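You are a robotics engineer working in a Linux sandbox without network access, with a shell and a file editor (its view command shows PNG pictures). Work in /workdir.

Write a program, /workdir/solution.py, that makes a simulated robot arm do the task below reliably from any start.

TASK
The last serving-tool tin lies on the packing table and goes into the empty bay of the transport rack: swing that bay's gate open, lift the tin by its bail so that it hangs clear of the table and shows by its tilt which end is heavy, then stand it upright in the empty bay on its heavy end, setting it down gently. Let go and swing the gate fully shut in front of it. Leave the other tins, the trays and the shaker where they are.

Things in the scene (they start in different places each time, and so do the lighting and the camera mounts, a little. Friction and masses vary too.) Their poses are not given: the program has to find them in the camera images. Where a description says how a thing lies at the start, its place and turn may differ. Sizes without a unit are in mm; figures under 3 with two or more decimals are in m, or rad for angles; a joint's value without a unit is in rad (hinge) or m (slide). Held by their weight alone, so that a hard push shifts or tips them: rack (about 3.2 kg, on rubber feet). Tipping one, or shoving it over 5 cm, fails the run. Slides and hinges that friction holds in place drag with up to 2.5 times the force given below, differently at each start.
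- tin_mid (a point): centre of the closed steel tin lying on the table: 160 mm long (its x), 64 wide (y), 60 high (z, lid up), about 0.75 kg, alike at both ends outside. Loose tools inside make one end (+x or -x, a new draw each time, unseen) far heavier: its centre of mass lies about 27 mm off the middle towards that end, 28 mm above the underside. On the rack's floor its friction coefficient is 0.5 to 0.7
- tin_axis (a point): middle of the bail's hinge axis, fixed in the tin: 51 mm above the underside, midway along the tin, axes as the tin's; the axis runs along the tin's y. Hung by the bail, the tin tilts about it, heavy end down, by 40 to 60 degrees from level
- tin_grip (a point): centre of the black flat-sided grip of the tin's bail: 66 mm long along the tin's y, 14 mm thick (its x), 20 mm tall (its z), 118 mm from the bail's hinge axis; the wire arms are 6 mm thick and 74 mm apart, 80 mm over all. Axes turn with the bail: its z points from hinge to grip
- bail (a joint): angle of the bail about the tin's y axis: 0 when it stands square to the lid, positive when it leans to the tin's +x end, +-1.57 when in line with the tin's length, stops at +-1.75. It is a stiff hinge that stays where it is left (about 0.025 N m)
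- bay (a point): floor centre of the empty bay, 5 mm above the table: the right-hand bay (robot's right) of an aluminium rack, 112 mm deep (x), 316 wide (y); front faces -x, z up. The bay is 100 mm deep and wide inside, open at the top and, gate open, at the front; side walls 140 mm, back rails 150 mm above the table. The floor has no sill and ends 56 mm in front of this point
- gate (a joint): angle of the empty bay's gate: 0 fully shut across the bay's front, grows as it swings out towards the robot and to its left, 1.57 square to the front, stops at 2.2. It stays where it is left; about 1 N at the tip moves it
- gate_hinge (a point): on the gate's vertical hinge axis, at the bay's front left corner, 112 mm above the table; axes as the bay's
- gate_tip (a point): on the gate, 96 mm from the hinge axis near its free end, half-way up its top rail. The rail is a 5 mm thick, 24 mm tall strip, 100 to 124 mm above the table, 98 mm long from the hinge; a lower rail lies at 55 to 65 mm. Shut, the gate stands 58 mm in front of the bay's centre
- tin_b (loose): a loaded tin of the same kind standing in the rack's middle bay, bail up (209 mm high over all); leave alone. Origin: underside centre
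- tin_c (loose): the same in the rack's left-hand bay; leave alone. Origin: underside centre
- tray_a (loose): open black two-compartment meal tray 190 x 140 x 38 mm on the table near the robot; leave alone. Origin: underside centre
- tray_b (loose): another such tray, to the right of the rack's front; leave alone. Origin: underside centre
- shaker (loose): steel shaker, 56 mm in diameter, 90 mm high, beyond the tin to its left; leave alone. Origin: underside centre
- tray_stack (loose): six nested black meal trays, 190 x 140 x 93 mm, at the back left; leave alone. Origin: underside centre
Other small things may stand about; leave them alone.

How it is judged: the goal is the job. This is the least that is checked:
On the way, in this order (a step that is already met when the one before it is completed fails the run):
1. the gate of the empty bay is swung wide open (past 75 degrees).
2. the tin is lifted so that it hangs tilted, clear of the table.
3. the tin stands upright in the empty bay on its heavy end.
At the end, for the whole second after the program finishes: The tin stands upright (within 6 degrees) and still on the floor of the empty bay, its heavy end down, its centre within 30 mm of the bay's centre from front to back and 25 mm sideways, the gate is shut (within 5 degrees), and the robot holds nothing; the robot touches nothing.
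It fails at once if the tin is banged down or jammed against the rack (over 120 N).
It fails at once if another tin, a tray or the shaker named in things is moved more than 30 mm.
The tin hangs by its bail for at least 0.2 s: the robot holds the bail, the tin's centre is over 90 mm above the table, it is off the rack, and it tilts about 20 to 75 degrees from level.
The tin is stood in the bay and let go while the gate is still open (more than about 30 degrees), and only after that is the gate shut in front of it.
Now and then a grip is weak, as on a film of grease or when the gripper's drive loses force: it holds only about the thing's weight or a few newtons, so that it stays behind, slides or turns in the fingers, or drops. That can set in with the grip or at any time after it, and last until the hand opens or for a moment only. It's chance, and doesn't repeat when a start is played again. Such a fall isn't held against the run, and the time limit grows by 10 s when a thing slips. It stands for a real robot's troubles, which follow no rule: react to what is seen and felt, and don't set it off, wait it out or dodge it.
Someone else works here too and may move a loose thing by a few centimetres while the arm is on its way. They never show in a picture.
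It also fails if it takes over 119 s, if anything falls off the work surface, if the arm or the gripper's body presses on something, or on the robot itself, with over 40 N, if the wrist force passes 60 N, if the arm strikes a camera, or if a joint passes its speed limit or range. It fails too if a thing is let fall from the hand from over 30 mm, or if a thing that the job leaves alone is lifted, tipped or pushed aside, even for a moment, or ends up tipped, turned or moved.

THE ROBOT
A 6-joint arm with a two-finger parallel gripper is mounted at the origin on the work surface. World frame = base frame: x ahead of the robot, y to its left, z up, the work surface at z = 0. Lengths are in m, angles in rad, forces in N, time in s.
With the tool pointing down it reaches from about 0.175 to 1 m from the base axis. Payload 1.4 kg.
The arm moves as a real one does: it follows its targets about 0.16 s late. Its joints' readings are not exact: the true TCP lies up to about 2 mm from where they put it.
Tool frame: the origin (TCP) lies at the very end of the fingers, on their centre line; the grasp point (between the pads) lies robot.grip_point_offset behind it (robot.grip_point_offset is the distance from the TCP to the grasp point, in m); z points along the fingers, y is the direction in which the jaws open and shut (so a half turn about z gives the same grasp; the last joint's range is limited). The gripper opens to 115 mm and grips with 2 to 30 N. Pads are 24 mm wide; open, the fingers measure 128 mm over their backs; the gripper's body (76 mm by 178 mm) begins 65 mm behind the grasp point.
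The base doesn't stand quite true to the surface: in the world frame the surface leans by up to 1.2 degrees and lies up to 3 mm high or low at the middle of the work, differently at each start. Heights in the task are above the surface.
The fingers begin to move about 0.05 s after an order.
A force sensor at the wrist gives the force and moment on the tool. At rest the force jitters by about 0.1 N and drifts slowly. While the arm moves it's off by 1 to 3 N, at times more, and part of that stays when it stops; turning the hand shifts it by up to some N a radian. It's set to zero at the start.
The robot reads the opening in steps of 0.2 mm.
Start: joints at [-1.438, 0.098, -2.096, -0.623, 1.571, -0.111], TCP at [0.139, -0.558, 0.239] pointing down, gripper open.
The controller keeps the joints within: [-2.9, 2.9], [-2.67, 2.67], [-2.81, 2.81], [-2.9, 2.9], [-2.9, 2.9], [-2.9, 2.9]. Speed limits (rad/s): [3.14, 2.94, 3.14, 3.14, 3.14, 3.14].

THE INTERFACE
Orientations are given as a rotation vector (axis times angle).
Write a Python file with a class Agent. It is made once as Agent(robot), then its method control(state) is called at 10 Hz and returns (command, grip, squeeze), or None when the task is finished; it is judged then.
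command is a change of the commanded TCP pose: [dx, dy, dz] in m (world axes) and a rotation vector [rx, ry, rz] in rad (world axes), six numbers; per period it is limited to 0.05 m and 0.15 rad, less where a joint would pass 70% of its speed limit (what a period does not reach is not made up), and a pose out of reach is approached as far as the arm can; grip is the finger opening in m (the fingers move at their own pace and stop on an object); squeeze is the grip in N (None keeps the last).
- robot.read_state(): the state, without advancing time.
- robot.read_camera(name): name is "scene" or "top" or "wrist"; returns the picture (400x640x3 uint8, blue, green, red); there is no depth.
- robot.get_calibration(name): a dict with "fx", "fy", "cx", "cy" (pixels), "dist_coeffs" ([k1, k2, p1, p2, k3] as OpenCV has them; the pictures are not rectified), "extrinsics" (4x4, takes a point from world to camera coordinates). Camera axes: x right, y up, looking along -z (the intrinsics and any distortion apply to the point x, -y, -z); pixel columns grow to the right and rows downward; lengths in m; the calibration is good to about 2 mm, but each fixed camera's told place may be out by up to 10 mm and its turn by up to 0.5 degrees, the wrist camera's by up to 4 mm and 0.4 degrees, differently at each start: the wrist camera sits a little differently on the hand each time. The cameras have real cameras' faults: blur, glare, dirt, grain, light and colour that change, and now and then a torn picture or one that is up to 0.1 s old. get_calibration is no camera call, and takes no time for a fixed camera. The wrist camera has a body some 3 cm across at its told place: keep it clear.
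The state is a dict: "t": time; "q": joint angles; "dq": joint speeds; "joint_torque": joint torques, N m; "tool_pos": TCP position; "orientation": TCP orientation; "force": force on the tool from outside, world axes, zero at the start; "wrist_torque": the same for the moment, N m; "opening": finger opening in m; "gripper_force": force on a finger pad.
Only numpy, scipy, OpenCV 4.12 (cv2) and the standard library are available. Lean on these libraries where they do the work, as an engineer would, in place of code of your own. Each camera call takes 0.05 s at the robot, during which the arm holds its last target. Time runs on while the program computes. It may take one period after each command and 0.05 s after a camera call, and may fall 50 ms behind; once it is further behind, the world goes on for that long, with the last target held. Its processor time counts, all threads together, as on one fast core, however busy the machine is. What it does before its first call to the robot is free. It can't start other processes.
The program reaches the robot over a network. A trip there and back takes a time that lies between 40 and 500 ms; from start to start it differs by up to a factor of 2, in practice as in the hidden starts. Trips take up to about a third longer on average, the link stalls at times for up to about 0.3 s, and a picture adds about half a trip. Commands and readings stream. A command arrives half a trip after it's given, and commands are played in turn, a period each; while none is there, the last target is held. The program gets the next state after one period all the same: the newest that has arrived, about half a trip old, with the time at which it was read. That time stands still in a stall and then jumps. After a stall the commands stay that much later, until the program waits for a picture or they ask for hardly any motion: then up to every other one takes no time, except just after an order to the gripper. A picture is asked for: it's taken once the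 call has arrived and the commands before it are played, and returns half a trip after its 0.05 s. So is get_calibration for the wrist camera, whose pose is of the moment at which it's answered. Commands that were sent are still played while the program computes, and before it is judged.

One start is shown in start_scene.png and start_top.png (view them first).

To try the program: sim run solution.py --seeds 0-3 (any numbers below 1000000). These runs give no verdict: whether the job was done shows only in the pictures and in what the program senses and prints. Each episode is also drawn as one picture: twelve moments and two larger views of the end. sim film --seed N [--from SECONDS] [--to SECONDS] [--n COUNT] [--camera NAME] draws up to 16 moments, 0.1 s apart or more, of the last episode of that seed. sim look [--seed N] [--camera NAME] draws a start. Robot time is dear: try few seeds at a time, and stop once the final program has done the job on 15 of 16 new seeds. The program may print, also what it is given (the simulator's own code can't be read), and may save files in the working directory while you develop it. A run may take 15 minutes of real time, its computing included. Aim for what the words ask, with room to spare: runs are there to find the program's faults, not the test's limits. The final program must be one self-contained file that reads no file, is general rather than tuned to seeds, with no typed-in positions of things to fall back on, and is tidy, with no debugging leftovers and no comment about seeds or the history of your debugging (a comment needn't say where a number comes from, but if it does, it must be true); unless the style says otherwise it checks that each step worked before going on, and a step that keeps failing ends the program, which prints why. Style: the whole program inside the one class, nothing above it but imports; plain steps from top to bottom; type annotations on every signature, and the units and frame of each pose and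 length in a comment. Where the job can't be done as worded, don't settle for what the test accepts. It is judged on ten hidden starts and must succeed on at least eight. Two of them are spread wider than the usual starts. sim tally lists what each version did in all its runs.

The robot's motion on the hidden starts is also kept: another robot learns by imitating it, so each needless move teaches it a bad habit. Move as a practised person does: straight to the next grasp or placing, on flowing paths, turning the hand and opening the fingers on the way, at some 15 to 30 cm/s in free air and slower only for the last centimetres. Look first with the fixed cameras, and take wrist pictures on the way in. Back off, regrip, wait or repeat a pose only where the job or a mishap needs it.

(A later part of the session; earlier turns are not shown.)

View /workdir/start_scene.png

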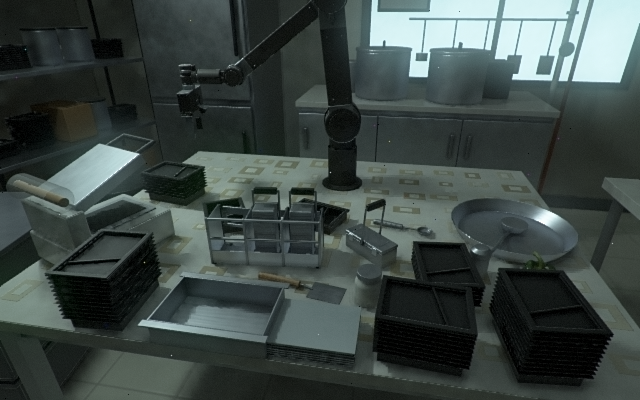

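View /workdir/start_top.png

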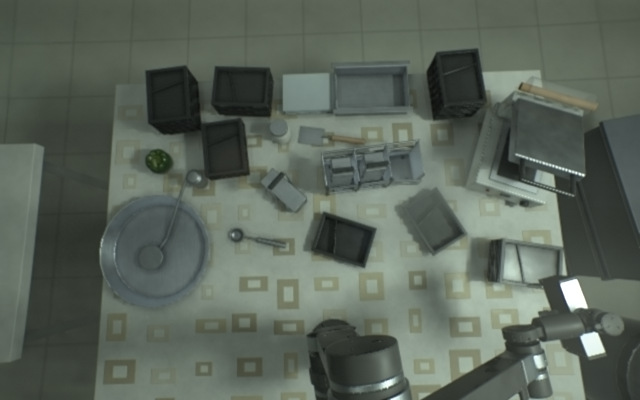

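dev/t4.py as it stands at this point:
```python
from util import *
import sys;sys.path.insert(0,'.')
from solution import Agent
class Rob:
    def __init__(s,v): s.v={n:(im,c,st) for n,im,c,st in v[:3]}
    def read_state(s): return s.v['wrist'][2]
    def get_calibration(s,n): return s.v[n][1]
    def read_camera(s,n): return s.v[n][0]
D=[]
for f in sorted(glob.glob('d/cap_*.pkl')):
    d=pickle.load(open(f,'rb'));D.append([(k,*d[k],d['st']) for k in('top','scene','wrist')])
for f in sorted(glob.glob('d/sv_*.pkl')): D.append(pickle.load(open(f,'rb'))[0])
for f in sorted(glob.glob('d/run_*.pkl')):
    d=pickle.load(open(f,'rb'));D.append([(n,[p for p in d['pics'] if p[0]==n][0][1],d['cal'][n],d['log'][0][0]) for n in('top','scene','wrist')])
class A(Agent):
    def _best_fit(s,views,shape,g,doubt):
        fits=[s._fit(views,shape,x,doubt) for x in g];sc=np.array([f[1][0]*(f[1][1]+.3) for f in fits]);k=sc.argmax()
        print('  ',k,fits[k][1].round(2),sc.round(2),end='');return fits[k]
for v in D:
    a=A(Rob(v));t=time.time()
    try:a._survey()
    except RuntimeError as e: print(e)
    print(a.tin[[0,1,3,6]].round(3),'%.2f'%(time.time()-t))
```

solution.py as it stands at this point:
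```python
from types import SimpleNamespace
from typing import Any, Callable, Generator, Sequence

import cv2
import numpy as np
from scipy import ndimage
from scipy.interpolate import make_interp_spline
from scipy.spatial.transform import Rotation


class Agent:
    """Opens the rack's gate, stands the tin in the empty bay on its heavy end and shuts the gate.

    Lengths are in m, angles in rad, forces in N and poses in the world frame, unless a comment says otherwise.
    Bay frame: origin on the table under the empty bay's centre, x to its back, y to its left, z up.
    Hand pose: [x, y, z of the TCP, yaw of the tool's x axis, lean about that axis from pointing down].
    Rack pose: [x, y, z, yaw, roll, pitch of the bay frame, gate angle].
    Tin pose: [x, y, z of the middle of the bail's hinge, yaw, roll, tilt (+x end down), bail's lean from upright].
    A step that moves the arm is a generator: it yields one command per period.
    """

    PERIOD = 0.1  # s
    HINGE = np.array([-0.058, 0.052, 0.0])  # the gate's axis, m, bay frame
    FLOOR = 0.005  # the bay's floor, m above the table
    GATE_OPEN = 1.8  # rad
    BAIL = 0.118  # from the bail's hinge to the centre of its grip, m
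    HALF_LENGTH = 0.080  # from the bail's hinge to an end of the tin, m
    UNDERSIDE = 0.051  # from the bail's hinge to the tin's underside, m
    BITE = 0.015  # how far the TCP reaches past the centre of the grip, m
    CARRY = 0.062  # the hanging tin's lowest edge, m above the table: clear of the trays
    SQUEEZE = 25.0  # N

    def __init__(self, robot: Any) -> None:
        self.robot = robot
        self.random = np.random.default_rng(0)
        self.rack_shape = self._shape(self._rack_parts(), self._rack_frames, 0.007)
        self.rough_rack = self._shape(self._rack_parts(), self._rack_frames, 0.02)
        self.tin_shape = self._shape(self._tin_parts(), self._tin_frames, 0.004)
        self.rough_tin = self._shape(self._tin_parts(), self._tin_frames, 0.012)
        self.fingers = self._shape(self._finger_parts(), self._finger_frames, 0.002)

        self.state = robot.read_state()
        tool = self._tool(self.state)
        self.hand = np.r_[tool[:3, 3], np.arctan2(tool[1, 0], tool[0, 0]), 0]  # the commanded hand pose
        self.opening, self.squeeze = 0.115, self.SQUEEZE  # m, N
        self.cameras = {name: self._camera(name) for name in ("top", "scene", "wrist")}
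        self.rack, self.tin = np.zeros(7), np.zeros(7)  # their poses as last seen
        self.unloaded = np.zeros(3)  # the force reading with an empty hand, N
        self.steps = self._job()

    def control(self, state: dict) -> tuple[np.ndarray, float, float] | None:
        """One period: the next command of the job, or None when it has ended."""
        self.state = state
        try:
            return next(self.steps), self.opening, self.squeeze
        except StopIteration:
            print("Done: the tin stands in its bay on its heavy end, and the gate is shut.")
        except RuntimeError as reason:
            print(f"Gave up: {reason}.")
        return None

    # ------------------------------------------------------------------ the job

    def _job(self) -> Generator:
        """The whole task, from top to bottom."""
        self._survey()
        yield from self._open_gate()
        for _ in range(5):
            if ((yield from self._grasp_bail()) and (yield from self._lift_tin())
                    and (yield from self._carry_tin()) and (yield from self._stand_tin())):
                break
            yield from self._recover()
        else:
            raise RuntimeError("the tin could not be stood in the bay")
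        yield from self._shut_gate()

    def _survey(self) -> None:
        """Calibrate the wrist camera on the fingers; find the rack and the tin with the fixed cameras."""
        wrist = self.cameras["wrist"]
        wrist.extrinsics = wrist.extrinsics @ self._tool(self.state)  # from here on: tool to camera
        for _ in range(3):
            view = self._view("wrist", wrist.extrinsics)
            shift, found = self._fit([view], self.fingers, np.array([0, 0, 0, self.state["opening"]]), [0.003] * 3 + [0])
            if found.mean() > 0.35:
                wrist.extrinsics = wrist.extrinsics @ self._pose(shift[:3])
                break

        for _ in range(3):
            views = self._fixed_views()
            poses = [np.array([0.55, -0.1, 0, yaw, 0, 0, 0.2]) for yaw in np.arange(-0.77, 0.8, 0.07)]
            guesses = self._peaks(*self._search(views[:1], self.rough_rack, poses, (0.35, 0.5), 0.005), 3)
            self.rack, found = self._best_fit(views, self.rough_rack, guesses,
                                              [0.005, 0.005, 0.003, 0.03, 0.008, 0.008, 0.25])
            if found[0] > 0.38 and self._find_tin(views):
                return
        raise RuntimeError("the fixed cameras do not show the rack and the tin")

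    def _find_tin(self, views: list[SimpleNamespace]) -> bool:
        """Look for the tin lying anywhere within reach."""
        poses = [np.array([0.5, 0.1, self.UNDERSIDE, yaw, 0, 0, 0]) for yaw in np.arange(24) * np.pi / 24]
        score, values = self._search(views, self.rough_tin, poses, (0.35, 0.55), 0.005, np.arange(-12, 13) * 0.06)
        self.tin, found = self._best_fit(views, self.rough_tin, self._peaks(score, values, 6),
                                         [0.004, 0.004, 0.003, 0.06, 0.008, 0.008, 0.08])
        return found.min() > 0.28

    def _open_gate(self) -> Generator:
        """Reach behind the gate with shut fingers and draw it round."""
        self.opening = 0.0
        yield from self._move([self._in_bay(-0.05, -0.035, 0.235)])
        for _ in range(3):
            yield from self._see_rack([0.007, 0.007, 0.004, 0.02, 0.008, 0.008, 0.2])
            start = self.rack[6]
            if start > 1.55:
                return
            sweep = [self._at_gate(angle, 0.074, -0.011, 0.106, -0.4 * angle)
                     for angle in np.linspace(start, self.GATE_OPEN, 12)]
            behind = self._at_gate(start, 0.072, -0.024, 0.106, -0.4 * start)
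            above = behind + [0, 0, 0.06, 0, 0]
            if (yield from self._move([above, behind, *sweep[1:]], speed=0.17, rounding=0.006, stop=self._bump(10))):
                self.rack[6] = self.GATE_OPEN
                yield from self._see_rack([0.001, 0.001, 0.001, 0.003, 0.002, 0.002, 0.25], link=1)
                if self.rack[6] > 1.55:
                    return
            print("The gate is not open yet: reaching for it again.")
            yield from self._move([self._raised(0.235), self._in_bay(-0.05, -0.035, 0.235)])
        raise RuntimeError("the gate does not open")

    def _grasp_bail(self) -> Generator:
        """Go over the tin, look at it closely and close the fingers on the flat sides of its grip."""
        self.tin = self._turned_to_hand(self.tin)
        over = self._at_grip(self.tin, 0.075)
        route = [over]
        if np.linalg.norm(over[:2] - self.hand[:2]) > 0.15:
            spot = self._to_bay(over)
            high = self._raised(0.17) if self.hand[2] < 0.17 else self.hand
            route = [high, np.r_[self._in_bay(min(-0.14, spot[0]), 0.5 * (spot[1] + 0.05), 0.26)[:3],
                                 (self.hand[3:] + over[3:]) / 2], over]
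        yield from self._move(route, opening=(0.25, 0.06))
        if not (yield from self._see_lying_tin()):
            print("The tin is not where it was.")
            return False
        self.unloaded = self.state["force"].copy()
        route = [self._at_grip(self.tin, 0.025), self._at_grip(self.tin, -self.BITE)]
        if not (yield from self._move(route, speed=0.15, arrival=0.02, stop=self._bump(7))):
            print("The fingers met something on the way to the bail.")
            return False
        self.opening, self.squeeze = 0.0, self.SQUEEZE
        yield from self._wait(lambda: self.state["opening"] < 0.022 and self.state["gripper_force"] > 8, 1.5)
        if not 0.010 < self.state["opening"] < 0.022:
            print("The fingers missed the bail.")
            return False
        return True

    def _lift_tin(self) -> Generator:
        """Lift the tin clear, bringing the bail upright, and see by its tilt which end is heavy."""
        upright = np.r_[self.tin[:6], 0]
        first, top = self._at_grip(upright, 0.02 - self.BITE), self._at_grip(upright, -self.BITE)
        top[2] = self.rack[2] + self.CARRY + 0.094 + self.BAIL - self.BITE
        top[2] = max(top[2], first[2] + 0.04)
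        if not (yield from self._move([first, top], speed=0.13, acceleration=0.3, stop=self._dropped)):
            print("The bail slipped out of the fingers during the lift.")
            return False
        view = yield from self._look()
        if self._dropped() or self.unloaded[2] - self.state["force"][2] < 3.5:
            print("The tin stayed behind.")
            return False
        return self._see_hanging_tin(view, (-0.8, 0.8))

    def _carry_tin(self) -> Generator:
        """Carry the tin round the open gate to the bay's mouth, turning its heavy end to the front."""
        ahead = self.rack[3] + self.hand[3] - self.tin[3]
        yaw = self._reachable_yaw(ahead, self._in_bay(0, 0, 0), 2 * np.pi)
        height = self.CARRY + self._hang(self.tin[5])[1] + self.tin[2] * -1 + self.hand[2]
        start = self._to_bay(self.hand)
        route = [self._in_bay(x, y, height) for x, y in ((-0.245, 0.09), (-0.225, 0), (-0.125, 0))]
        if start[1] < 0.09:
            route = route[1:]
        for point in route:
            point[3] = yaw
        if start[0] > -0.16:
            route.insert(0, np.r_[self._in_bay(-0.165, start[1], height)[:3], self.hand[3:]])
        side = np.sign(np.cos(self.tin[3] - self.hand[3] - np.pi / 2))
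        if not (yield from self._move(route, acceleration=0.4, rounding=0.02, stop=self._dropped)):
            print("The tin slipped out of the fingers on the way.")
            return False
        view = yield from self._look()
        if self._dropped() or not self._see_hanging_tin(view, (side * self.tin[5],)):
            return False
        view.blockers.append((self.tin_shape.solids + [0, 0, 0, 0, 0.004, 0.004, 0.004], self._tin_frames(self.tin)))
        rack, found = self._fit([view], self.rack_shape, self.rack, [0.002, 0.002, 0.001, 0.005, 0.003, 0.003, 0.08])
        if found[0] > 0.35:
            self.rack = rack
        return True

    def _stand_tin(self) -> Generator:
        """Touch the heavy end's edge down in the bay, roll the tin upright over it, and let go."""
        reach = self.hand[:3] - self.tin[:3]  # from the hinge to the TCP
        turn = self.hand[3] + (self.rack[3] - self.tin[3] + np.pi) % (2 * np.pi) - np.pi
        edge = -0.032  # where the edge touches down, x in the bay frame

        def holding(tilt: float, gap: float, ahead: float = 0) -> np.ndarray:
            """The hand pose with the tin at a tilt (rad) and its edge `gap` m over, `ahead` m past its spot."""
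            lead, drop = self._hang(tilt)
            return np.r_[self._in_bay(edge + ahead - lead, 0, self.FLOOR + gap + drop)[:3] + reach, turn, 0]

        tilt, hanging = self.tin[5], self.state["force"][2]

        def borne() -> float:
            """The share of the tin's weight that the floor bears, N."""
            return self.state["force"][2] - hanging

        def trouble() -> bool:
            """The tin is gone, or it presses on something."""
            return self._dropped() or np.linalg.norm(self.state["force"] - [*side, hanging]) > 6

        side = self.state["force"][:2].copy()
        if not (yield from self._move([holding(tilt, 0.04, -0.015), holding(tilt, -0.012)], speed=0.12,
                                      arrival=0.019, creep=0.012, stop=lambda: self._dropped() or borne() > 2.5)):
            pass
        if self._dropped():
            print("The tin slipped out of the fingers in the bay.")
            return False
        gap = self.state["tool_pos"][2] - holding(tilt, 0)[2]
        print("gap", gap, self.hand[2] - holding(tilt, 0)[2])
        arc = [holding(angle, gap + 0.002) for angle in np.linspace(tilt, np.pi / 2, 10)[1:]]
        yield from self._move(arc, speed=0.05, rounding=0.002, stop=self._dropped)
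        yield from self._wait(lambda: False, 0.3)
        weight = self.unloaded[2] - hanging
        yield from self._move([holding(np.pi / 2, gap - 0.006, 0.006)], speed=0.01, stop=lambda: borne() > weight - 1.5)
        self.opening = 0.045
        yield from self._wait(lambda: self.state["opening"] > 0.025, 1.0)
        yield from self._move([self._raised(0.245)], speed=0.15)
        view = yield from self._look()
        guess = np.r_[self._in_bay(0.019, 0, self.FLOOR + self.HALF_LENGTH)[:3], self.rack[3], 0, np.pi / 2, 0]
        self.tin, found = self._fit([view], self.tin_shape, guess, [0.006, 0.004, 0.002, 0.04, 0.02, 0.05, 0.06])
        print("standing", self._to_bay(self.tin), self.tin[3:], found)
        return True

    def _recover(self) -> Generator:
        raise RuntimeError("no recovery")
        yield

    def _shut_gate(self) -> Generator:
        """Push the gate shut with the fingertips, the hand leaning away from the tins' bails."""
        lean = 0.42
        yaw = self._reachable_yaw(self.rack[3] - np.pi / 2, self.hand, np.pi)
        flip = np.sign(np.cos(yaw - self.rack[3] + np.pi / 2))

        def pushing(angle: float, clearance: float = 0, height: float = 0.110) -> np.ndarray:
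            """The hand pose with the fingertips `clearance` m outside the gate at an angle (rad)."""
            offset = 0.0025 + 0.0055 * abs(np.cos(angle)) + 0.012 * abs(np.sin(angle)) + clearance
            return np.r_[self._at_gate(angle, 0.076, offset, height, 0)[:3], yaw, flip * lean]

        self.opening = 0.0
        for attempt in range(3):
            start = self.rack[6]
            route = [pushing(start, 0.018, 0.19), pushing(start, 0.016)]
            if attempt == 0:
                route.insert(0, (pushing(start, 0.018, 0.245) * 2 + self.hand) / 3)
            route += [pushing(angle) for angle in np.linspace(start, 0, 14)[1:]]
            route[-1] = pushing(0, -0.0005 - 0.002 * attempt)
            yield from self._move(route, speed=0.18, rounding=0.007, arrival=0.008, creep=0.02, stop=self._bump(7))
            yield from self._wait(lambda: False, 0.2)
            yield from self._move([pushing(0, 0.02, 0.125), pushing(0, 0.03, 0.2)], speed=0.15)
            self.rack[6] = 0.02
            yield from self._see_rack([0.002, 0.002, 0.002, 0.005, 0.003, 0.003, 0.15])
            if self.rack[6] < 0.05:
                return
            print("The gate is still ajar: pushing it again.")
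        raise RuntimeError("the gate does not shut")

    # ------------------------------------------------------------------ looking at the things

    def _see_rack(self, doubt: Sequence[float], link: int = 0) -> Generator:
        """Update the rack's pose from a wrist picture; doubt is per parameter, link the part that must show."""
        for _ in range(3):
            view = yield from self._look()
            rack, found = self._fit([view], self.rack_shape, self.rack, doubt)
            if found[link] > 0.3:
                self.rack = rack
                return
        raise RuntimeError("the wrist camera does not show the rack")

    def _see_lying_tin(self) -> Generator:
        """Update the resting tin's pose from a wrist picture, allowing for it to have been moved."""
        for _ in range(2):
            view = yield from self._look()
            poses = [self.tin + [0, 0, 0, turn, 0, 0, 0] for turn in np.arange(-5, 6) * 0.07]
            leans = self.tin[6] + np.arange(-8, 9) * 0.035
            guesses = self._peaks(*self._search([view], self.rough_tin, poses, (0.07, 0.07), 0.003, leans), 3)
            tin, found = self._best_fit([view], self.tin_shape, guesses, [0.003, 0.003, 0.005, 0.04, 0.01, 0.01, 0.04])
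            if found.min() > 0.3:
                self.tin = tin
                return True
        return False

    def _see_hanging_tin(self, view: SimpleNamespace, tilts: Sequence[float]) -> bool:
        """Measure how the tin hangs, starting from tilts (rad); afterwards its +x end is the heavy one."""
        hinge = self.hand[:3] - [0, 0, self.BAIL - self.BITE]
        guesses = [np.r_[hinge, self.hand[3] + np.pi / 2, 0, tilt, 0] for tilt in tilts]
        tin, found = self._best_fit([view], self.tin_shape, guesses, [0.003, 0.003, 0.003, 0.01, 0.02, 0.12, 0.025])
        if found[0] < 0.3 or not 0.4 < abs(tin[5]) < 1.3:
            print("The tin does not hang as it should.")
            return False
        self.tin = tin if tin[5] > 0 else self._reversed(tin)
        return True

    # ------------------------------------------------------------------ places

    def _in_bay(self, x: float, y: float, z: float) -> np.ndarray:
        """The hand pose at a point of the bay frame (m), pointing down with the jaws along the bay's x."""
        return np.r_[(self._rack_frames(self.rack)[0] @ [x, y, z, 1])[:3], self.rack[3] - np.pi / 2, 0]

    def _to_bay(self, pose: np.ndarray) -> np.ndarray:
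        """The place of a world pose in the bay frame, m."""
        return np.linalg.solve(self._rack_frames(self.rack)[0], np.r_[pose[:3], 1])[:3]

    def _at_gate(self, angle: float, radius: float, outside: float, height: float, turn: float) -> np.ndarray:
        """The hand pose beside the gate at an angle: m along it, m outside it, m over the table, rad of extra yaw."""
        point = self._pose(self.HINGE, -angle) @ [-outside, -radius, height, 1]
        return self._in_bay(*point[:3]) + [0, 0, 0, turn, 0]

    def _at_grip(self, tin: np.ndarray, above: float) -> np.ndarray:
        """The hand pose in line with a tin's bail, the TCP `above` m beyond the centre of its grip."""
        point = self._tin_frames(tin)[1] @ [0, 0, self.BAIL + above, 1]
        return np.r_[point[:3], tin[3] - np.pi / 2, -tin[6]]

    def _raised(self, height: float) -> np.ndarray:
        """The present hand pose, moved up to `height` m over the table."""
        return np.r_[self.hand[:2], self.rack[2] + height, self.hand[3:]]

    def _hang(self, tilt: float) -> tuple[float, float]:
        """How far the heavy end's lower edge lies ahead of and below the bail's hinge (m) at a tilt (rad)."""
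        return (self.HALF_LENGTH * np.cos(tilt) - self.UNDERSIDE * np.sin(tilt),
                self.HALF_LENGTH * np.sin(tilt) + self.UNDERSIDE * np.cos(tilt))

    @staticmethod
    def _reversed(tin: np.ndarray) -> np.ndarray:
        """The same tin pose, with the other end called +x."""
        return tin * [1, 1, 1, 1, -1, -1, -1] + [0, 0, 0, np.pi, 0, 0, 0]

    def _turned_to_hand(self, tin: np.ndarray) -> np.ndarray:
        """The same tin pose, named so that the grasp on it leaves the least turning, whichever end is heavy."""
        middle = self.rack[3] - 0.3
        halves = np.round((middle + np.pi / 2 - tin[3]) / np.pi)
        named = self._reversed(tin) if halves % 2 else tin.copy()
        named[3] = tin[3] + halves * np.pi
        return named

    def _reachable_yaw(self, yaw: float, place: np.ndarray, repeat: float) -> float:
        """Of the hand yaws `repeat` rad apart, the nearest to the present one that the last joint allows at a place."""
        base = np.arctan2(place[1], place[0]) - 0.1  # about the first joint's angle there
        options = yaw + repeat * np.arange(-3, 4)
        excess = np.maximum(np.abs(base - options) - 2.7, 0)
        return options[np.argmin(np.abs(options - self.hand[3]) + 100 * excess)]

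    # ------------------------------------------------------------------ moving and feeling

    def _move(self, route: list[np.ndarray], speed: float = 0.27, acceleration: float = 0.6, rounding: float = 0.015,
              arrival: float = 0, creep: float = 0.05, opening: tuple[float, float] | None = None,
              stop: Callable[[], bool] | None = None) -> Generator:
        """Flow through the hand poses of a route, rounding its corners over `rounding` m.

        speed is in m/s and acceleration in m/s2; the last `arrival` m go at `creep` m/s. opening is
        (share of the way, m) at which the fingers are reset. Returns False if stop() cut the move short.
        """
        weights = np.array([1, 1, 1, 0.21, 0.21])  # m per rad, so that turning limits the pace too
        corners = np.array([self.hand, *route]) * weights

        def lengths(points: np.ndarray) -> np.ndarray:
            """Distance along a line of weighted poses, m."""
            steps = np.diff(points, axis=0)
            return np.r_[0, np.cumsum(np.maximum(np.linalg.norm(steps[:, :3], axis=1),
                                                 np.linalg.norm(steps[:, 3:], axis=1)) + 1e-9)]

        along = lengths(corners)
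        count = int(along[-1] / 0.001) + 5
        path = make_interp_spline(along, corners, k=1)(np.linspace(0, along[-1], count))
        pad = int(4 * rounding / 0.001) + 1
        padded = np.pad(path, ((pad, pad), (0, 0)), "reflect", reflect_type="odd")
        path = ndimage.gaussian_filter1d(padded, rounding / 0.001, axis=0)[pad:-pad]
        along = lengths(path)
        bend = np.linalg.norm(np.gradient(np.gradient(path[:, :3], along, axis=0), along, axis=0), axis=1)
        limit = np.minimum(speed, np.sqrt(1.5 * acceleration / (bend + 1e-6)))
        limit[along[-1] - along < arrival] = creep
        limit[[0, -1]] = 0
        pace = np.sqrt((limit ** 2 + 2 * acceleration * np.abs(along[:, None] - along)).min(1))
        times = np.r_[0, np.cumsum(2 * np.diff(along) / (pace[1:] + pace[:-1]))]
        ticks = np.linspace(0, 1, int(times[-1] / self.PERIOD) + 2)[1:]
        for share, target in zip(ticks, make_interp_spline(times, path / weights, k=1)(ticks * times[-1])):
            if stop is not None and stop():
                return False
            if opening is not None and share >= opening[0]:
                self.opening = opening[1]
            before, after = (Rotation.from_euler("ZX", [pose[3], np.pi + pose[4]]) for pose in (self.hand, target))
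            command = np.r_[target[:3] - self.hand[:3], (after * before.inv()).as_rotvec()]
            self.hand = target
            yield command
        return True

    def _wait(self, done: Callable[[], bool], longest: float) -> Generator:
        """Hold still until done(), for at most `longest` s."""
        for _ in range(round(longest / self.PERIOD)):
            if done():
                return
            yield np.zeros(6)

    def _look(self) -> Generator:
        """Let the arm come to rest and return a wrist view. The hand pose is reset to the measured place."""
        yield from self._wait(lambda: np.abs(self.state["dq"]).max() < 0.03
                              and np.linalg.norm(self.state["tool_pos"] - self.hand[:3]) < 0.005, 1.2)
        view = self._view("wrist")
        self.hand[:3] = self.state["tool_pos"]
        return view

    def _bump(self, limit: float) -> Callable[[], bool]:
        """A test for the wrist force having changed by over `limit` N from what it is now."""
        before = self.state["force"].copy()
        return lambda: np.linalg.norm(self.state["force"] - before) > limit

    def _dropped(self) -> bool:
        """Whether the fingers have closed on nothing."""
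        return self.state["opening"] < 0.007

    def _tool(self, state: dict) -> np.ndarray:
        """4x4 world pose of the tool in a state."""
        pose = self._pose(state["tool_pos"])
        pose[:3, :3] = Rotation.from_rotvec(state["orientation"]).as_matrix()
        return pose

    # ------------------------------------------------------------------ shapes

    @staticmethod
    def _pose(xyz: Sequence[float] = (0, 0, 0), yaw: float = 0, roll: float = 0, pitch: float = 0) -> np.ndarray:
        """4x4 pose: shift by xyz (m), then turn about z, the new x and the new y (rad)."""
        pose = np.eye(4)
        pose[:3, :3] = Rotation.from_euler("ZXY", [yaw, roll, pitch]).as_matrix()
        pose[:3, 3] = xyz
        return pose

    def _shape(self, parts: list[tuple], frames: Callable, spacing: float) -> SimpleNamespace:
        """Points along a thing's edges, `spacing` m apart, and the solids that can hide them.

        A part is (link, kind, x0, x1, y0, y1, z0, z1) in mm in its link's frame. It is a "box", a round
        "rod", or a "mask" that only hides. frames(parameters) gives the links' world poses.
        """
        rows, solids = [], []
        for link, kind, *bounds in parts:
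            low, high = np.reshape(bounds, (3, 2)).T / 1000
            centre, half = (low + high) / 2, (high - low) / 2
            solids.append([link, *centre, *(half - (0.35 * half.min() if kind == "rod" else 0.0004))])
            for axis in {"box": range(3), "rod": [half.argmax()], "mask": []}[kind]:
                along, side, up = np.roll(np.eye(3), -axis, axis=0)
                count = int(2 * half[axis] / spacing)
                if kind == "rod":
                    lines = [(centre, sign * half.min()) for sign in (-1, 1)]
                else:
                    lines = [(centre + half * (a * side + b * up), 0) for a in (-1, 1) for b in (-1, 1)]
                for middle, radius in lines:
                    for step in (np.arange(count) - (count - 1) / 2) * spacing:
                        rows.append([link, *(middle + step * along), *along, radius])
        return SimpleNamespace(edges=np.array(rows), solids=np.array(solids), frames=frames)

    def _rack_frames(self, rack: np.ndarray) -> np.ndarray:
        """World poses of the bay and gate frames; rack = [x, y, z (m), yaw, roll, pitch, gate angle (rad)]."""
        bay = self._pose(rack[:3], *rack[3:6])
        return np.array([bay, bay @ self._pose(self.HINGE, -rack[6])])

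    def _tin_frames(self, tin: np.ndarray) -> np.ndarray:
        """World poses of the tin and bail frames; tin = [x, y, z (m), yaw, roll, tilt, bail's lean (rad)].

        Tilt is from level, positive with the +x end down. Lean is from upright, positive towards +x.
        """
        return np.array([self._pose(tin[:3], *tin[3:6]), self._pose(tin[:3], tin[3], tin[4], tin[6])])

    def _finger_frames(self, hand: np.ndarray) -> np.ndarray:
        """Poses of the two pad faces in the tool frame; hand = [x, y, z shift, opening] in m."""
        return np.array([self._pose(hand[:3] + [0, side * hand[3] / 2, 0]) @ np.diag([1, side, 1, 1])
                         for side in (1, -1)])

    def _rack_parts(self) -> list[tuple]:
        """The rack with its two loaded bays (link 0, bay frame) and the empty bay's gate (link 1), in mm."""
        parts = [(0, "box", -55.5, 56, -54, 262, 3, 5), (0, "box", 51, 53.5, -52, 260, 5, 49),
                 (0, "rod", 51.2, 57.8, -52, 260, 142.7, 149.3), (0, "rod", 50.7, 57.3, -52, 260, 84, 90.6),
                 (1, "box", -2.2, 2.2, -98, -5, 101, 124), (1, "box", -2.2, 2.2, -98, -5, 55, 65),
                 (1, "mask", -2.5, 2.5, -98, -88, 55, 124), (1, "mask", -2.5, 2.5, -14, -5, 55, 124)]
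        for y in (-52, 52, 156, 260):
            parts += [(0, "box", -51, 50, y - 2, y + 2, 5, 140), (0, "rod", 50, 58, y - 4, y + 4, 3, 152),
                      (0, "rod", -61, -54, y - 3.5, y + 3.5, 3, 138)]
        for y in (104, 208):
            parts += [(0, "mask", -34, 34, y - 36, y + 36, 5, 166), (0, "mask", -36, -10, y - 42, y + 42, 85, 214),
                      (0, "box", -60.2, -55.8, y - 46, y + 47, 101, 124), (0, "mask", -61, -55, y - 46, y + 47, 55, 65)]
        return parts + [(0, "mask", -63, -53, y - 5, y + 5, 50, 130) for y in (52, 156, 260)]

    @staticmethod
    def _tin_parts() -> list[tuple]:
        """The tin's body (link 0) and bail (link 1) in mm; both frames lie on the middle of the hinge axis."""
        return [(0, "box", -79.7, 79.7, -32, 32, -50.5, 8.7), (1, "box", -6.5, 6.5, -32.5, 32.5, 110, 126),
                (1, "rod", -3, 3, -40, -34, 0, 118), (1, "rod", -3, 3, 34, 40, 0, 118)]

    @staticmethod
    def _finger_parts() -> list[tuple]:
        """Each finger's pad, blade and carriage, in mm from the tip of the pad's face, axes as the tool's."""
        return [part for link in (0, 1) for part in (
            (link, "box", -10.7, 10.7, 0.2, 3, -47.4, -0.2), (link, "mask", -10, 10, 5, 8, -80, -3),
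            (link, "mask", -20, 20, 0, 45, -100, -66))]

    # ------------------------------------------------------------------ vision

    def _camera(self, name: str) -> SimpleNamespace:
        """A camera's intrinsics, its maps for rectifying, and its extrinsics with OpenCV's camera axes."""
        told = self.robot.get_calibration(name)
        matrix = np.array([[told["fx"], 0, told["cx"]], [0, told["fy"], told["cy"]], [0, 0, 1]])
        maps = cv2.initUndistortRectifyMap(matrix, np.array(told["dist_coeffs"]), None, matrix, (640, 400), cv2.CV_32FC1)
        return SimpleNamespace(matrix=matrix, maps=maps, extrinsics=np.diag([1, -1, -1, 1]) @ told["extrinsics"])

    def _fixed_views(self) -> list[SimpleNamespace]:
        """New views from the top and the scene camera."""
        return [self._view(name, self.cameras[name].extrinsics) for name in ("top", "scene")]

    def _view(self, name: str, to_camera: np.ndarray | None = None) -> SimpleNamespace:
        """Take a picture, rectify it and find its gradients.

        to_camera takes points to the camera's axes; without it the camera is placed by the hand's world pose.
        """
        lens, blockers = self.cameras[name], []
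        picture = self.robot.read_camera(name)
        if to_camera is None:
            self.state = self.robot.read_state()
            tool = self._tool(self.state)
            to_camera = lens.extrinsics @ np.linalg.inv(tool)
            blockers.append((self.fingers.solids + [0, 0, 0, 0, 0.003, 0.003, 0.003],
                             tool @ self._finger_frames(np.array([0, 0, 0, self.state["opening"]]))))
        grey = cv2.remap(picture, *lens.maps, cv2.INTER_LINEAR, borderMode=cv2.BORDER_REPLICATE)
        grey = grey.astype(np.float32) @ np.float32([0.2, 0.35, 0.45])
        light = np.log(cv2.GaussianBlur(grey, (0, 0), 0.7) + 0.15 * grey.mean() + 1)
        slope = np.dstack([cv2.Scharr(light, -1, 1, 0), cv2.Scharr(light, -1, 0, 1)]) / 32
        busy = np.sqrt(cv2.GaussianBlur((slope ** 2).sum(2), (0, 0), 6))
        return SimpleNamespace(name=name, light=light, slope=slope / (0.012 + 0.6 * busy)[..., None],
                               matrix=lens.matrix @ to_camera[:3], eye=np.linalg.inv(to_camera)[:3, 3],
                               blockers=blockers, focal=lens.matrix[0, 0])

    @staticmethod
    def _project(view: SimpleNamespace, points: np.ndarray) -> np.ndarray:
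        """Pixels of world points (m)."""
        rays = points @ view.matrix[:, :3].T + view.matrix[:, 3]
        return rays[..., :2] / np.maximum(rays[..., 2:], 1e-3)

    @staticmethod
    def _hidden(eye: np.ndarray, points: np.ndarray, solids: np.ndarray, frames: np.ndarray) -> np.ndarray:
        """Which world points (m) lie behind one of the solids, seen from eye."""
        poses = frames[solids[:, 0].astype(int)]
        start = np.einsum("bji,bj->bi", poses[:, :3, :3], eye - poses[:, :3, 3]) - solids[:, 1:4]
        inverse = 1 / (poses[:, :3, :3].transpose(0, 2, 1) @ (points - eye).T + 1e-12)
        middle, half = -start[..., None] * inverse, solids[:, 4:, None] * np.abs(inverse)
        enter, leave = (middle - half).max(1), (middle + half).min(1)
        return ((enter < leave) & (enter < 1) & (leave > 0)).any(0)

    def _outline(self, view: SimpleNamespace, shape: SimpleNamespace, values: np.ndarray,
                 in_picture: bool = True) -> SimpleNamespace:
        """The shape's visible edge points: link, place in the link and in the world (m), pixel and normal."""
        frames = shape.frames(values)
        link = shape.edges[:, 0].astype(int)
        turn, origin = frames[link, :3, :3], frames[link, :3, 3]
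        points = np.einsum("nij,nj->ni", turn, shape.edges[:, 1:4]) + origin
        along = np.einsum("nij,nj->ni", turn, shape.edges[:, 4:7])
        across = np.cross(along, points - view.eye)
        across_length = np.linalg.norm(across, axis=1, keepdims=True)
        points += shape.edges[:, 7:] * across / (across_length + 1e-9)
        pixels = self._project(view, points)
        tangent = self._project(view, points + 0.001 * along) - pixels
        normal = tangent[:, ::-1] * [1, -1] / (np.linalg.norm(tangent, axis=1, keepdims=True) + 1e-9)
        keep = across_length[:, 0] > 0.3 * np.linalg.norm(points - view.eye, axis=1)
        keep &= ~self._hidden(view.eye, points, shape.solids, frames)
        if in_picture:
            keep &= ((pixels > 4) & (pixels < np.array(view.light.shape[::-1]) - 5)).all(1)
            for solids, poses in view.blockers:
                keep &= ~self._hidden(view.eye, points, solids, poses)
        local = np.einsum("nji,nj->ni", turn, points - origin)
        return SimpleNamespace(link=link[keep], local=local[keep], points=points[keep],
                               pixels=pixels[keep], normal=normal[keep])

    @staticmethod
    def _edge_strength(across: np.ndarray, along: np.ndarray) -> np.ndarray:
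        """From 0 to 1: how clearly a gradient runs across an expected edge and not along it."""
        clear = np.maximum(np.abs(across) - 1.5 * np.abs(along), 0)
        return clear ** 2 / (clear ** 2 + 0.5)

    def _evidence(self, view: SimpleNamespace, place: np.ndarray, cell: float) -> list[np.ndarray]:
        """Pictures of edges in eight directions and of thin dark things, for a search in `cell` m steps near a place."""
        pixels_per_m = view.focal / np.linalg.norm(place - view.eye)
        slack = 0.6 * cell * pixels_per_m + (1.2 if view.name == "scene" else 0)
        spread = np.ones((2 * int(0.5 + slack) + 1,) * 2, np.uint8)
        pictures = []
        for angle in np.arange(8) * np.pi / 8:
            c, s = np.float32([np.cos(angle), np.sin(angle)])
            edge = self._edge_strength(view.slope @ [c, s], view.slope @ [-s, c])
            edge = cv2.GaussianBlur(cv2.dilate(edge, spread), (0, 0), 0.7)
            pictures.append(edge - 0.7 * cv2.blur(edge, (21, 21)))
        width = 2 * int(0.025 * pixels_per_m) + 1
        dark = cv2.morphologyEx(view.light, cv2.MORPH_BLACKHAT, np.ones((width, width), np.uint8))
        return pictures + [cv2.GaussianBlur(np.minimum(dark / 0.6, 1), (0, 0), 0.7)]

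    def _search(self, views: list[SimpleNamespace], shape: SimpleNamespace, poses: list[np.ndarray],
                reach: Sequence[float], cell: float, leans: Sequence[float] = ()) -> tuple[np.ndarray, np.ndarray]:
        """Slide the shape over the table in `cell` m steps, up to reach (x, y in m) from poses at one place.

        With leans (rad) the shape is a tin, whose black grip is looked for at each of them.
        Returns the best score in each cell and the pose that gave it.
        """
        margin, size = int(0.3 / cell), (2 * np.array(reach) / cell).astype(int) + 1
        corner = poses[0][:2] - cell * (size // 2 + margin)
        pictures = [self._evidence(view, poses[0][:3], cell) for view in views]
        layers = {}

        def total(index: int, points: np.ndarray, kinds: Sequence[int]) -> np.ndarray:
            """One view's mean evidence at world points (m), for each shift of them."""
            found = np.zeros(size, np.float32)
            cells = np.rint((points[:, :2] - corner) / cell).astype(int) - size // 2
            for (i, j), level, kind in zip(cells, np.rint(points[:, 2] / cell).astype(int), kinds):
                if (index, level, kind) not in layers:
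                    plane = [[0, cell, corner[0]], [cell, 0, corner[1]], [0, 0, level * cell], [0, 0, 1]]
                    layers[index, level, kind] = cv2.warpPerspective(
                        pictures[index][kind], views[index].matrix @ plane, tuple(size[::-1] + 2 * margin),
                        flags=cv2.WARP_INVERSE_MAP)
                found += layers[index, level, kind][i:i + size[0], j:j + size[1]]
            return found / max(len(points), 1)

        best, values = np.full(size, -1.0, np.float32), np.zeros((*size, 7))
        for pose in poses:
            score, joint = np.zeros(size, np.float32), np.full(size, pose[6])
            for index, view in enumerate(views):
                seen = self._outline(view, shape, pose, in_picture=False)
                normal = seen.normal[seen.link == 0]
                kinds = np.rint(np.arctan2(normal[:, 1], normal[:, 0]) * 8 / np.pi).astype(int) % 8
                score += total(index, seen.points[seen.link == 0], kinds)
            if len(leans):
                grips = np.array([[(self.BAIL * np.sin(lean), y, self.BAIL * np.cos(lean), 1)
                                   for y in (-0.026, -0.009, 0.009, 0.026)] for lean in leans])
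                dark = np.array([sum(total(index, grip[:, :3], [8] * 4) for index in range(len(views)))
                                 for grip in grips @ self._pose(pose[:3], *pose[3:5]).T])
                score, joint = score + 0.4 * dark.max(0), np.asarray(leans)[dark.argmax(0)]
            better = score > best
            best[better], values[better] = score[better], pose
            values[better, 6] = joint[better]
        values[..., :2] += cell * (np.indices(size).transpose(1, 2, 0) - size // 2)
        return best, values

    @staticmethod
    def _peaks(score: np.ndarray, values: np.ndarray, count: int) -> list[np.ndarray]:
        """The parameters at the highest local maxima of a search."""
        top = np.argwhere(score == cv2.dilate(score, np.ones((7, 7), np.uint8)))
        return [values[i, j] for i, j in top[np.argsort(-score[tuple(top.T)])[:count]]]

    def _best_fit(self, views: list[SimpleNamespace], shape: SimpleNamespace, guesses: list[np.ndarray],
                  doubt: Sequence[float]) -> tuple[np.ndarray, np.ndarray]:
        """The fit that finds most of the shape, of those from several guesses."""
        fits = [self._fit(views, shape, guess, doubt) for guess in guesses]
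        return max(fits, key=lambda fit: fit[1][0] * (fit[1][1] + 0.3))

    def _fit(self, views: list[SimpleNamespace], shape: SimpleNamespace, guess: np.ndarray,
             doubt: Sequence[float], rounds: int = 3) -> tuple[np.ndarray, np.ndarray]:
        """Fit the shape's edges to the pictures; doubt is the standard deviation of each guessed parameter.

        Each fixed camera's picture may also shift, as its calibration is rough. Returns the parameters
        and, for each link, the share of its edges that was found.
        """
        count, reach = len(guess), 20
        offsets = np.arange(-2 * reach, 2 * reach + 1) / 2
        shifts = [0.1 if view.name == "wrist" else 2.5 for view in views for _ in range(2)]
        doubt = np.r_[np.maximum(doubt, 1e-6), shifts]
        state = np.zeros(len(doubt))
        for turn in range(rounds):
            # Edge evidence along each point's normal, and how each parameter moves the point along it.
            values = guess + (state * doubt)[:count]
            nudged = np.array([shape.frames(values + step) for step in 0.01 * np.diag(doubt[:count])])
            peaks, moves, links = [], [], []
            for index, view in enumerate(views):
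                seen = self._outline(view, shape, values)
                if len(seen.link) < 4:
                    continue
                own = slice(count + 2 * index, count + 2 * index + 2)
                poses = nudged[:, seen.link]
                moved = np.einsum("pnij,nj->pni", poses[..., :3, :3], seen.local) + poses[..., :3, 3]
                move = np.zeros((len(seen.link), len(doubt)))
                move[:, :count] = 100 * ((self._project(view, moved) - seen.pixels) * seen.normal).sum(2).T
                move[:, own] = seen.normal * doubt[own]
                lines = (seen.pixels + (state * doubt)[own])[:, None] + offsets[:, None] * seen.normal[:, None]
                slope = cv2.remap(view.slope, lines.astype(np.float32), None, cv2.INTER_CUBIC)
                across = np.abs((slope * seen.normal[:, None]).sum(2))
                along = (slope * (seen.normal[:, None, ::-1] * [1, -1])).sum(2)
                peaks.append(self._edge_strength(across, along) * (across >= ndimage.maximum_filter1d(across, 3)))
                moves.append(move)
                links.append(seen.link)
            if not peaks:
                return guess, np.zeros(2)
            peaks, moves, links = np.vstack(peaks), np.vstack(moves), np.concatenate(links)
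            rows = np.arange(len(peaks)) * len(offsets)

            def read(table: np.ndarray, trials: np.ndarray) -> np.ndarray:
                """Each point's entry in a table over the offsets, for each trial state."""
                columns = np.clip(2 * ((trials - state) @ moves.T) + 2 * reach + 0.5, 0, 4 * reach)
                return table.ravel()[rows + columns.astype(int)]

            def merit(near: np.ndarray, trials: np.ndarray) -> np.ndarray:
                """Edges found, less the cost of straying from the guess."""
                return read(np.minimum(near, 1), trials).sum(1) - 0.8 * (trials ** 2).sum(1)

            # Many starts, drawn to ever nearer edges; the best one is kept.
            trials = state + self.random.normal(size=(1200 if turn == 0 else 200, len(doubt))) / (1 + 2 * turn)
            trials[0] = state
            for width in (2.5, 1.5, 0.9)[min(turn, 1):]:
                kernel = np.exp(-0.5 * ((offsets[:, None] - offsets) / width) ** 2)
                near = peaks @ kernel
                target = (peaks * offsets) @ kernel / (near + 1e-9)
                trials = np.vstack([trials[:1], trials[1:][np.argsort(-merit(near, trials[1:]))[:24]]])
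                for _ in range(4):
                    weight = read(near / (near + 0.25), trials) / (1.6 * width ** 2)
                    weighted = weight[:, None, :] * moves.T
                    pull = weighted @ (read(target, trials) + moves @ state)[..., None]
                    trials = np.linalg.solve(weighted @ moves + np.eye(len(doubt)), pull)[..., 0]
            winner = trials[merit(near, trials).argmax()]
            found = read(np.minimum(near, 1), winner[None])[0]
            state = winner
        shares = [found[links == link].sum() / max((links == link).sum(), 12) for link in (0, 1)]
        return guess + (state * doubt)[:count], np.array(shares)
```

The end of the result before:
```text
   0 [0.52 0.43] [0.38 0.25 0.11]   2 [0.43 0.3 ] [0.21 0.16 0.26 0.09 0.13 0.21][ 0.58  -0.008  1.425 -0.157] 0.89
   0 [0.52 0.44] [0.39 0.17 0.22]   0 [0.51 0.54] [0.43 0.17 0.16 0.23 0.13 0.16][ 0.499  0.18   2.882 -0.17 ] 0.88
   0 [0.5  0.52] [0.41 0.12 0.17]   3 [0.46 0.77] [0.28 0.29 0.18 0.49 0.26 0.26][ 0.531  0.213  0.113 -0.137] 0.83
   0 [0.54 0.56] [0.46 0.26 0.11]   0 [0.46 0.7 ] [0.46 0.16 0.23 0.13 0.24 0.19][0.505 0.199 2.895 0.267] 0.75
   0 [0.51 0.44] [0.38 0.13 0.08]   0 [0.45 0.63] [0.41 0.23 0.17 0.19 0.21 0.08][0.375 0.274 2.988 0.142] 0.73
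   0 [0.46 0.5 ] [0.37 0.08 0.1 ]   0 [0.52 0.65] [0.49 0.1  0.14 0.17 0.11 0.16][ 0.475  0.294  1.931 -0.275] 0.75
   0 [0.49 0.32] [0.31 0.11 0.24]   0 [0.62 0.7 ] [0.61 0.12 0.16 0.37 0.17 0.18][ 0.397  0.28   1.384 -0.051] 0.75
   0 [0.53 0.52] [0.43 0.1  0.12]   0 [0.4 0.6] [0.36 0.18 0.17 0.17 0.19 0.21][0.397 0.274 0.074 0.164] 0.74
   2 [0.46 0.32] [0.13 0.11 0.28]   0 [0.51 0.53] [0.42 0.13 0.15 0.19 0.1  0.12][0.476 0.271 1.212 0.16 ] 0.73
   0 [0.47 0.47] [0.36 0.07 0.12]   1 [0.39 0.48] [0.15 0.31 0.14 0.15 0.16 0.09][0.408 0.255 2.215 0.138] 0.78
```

```bash
cd /workdir; cat > dev/ed.py <<'E'
class Ed:
    def __init__(s): s.t=open('/workdir/solution.py').read()
    def rep(s,a,b):
        assert s.t.count(a)==1,(s.t.count(a),a)
        s.t=s.t.replace(a,b)
    def span(s,a,b,new):
        i=s.t.index(a);j=s.t.index(b,i);s.t=s.t[:i]+new+s.t[j:]
    def save(s): open('/workdir/solution.py','w').write(s.t)
E
cat > /tmp/e.py <<'E'
import sys;sys.path.insert(0,'/workdir/dev')
from ed import Ed
e=Ed()
e.span('            guesses = self._peaks(*self._search(views[:1]','        raise RuntimeError("the fixed','''            guesses = [guess for view in views for guess in
                       self._peaks(*self._search([view], self.rough_rack, poses, (0.35, 0.5), 0.005), 3)]
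            doubt = [0.007, 0.007, 0.003, 0.03, 0.008, 0.008, 0.25]
            self.rack, found = self._best_fit(views, self.rough_rack, guesses, doubt)
            if found[0] > 0.38:
                self.rack, _ = self._fit(views, self.rough_rack, self.rack, doubt, align=True)
                if self._find_tin(views):
                    return
''')
e.rep('''        self.tin, found = self._best_fit(views, self.rough_tin, self._peaks(score, values, 6),''','''        x, y, _ = self._to_bay(values).T
        score[((np.abs(x) < 0.08) & (y > -0.08) & (y < 0.29)).T] = -1  # the rack and its tins
        self.tin, found = self._best_fit(views, self.rough_tin, self._peaks(score, values, 8),''')
e.rep('''        """The place of a world pose in the bay frame, m."""
        return np.linalg.solve(self._rack_frames(self.rack)[0], np.r_[pose[:3], 1])[:3]''','''        """The place of a world pose, or of an array of them, in the bay frame, m."""
        bay = self._rack_frames(self.rack)[0]
        return (pose[..., :3] - bay[:3, 3]) @ bay[:3, :3]''')
e.rep('doubt: Sequence[float], rounds: int = 3)','doubt: Sequence[float], align: bool = False)')
e.rep('for turn in range(rounds)','for turn in range(3)')
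e.rep('''may also shift, as its calibration is rough. Returns the parameters
        and, for each link, the share of its edges that was found.''','''may also shift, as its calibration is rough; with align it keeps that shift.
        Returns the parameters and, for each link, the share of its edges that was found.''')
e.rep('''        shares = [found''','''        if align:
            for view, shift in zip(views, (state * doubt)[count:].reshape(-1, 2)):
                view.matrix[:2] += np.outer(shift, view.matrix[2])
        shares = [found''')
e.rep('0.1 if view.name == "wrist" else 2.5 for','view.play for')
e.rep('''                view.matrix[:2] += np.outer(shift, view.matrix[2])
''','''                view.matrix[:2] += np.outer(shift, view.matrix[2])
                view.play = 1.0
''')
e.rep('blockers=blockers, focal=lens.matrix[0, 0])','blockers=blockers, focal=lens.matrix[0, 0], play=0.1 if name == "wrist" else 3.0)')
e.rep(' + (1.2 if view.name == "scene" else 0)','')
e.save()
E
python3 /tmp/e.py; python3 dev/t4.py
```

```text
   0 [0.52 0.45] [0.39 0.25 0.09 0.39 0.13 0.21]   1 [0.38 0.58] [0.21 0.33 0.15 0.15 0.16 0.13 0.12 0.12][ 0.528  0.263  2.246 -0.091] 1.14
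   3 [0.52 0.51] [0.41 0.17 0.21 0.42 0.22 0.14]   0 [0.48 0.55] [0.41 0.17 0.11 0.18 0.1  0.13 0.16 0.17][ 0.505  0.177  2.883 -0.159] 1.12
   3 [0.5  0.52] [0.41 0.16 0.17 0.41 0.23 0.21]   0 [0.49 0.76] [0.51 0.11 0.12 0.12 0.17 0.09 0.1  0.17][ 0.533  0.209  0.124 -0.13 ] 1.13
   0 [0.54 0.57] [0.47 0.25 0.1  0.47 0.21 0.25]   0 [0.46 0.72] [0.47 0.21 0.17 0.15 0.19 0.21 0.17 0.09][0.511 0.197 2.897 0.272] 1.12
   3 [0.51 0.47] [0.39 0.13 0.09 0.39 0.12 0.22]   0 [0.45 0.64] [0.42 0.09 0.13 0.14 0.18 0.14 0.13 0.16][0.375 0.275 2.993 0.125] 1.12
   0 [0.46 0.5 ] [0.37 0.08 0.09 0.35 0.18 0.23]   0 [0.51 0.66] [0.49 0.11 0.1  0.13 0.12 0.15 0.12 0.06][ 0.476  0.299  1.931 -0.283] 1.11
   0 [0.49 0.35] [0.32 0.14 0.23 0.31 0.21 0.11]   0 [0.61 0.7 ] [0.6  0.16 0.12 0.17 0.18 0.13 0.09 0.15][ 0.399  0.274  1.379 -0.048] 1.05
   3 [0.53 0.52] [0.43 0.1  0.12 0.43 0.26 0.16]   0 [0.41 0.6 ] [0.37 0.18 0.17 0.16 0.17 0.16 0.19 0.19][0.395 0.278 0.074 0.161] 1.05
   3 [0.44 0.33] [0.15 0.11 0.28 0.28 0.2  0.12]   0 [0.51 0.52] [0.42 0.11 0.12 0.16 0.14 0.11 0.07 0.08][0.481 0.278 1.221 0.155] 1.08
   0 [0.48 0.48] [0.37 0.07 0.13 0.37 0.21 0.2 ]   0 [0.4  0.46] [0.31 0.14 0.1  0.07 0.08 0.13 0.09 0.07][0.407 0.255 2.217 0.134] 1.09
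```

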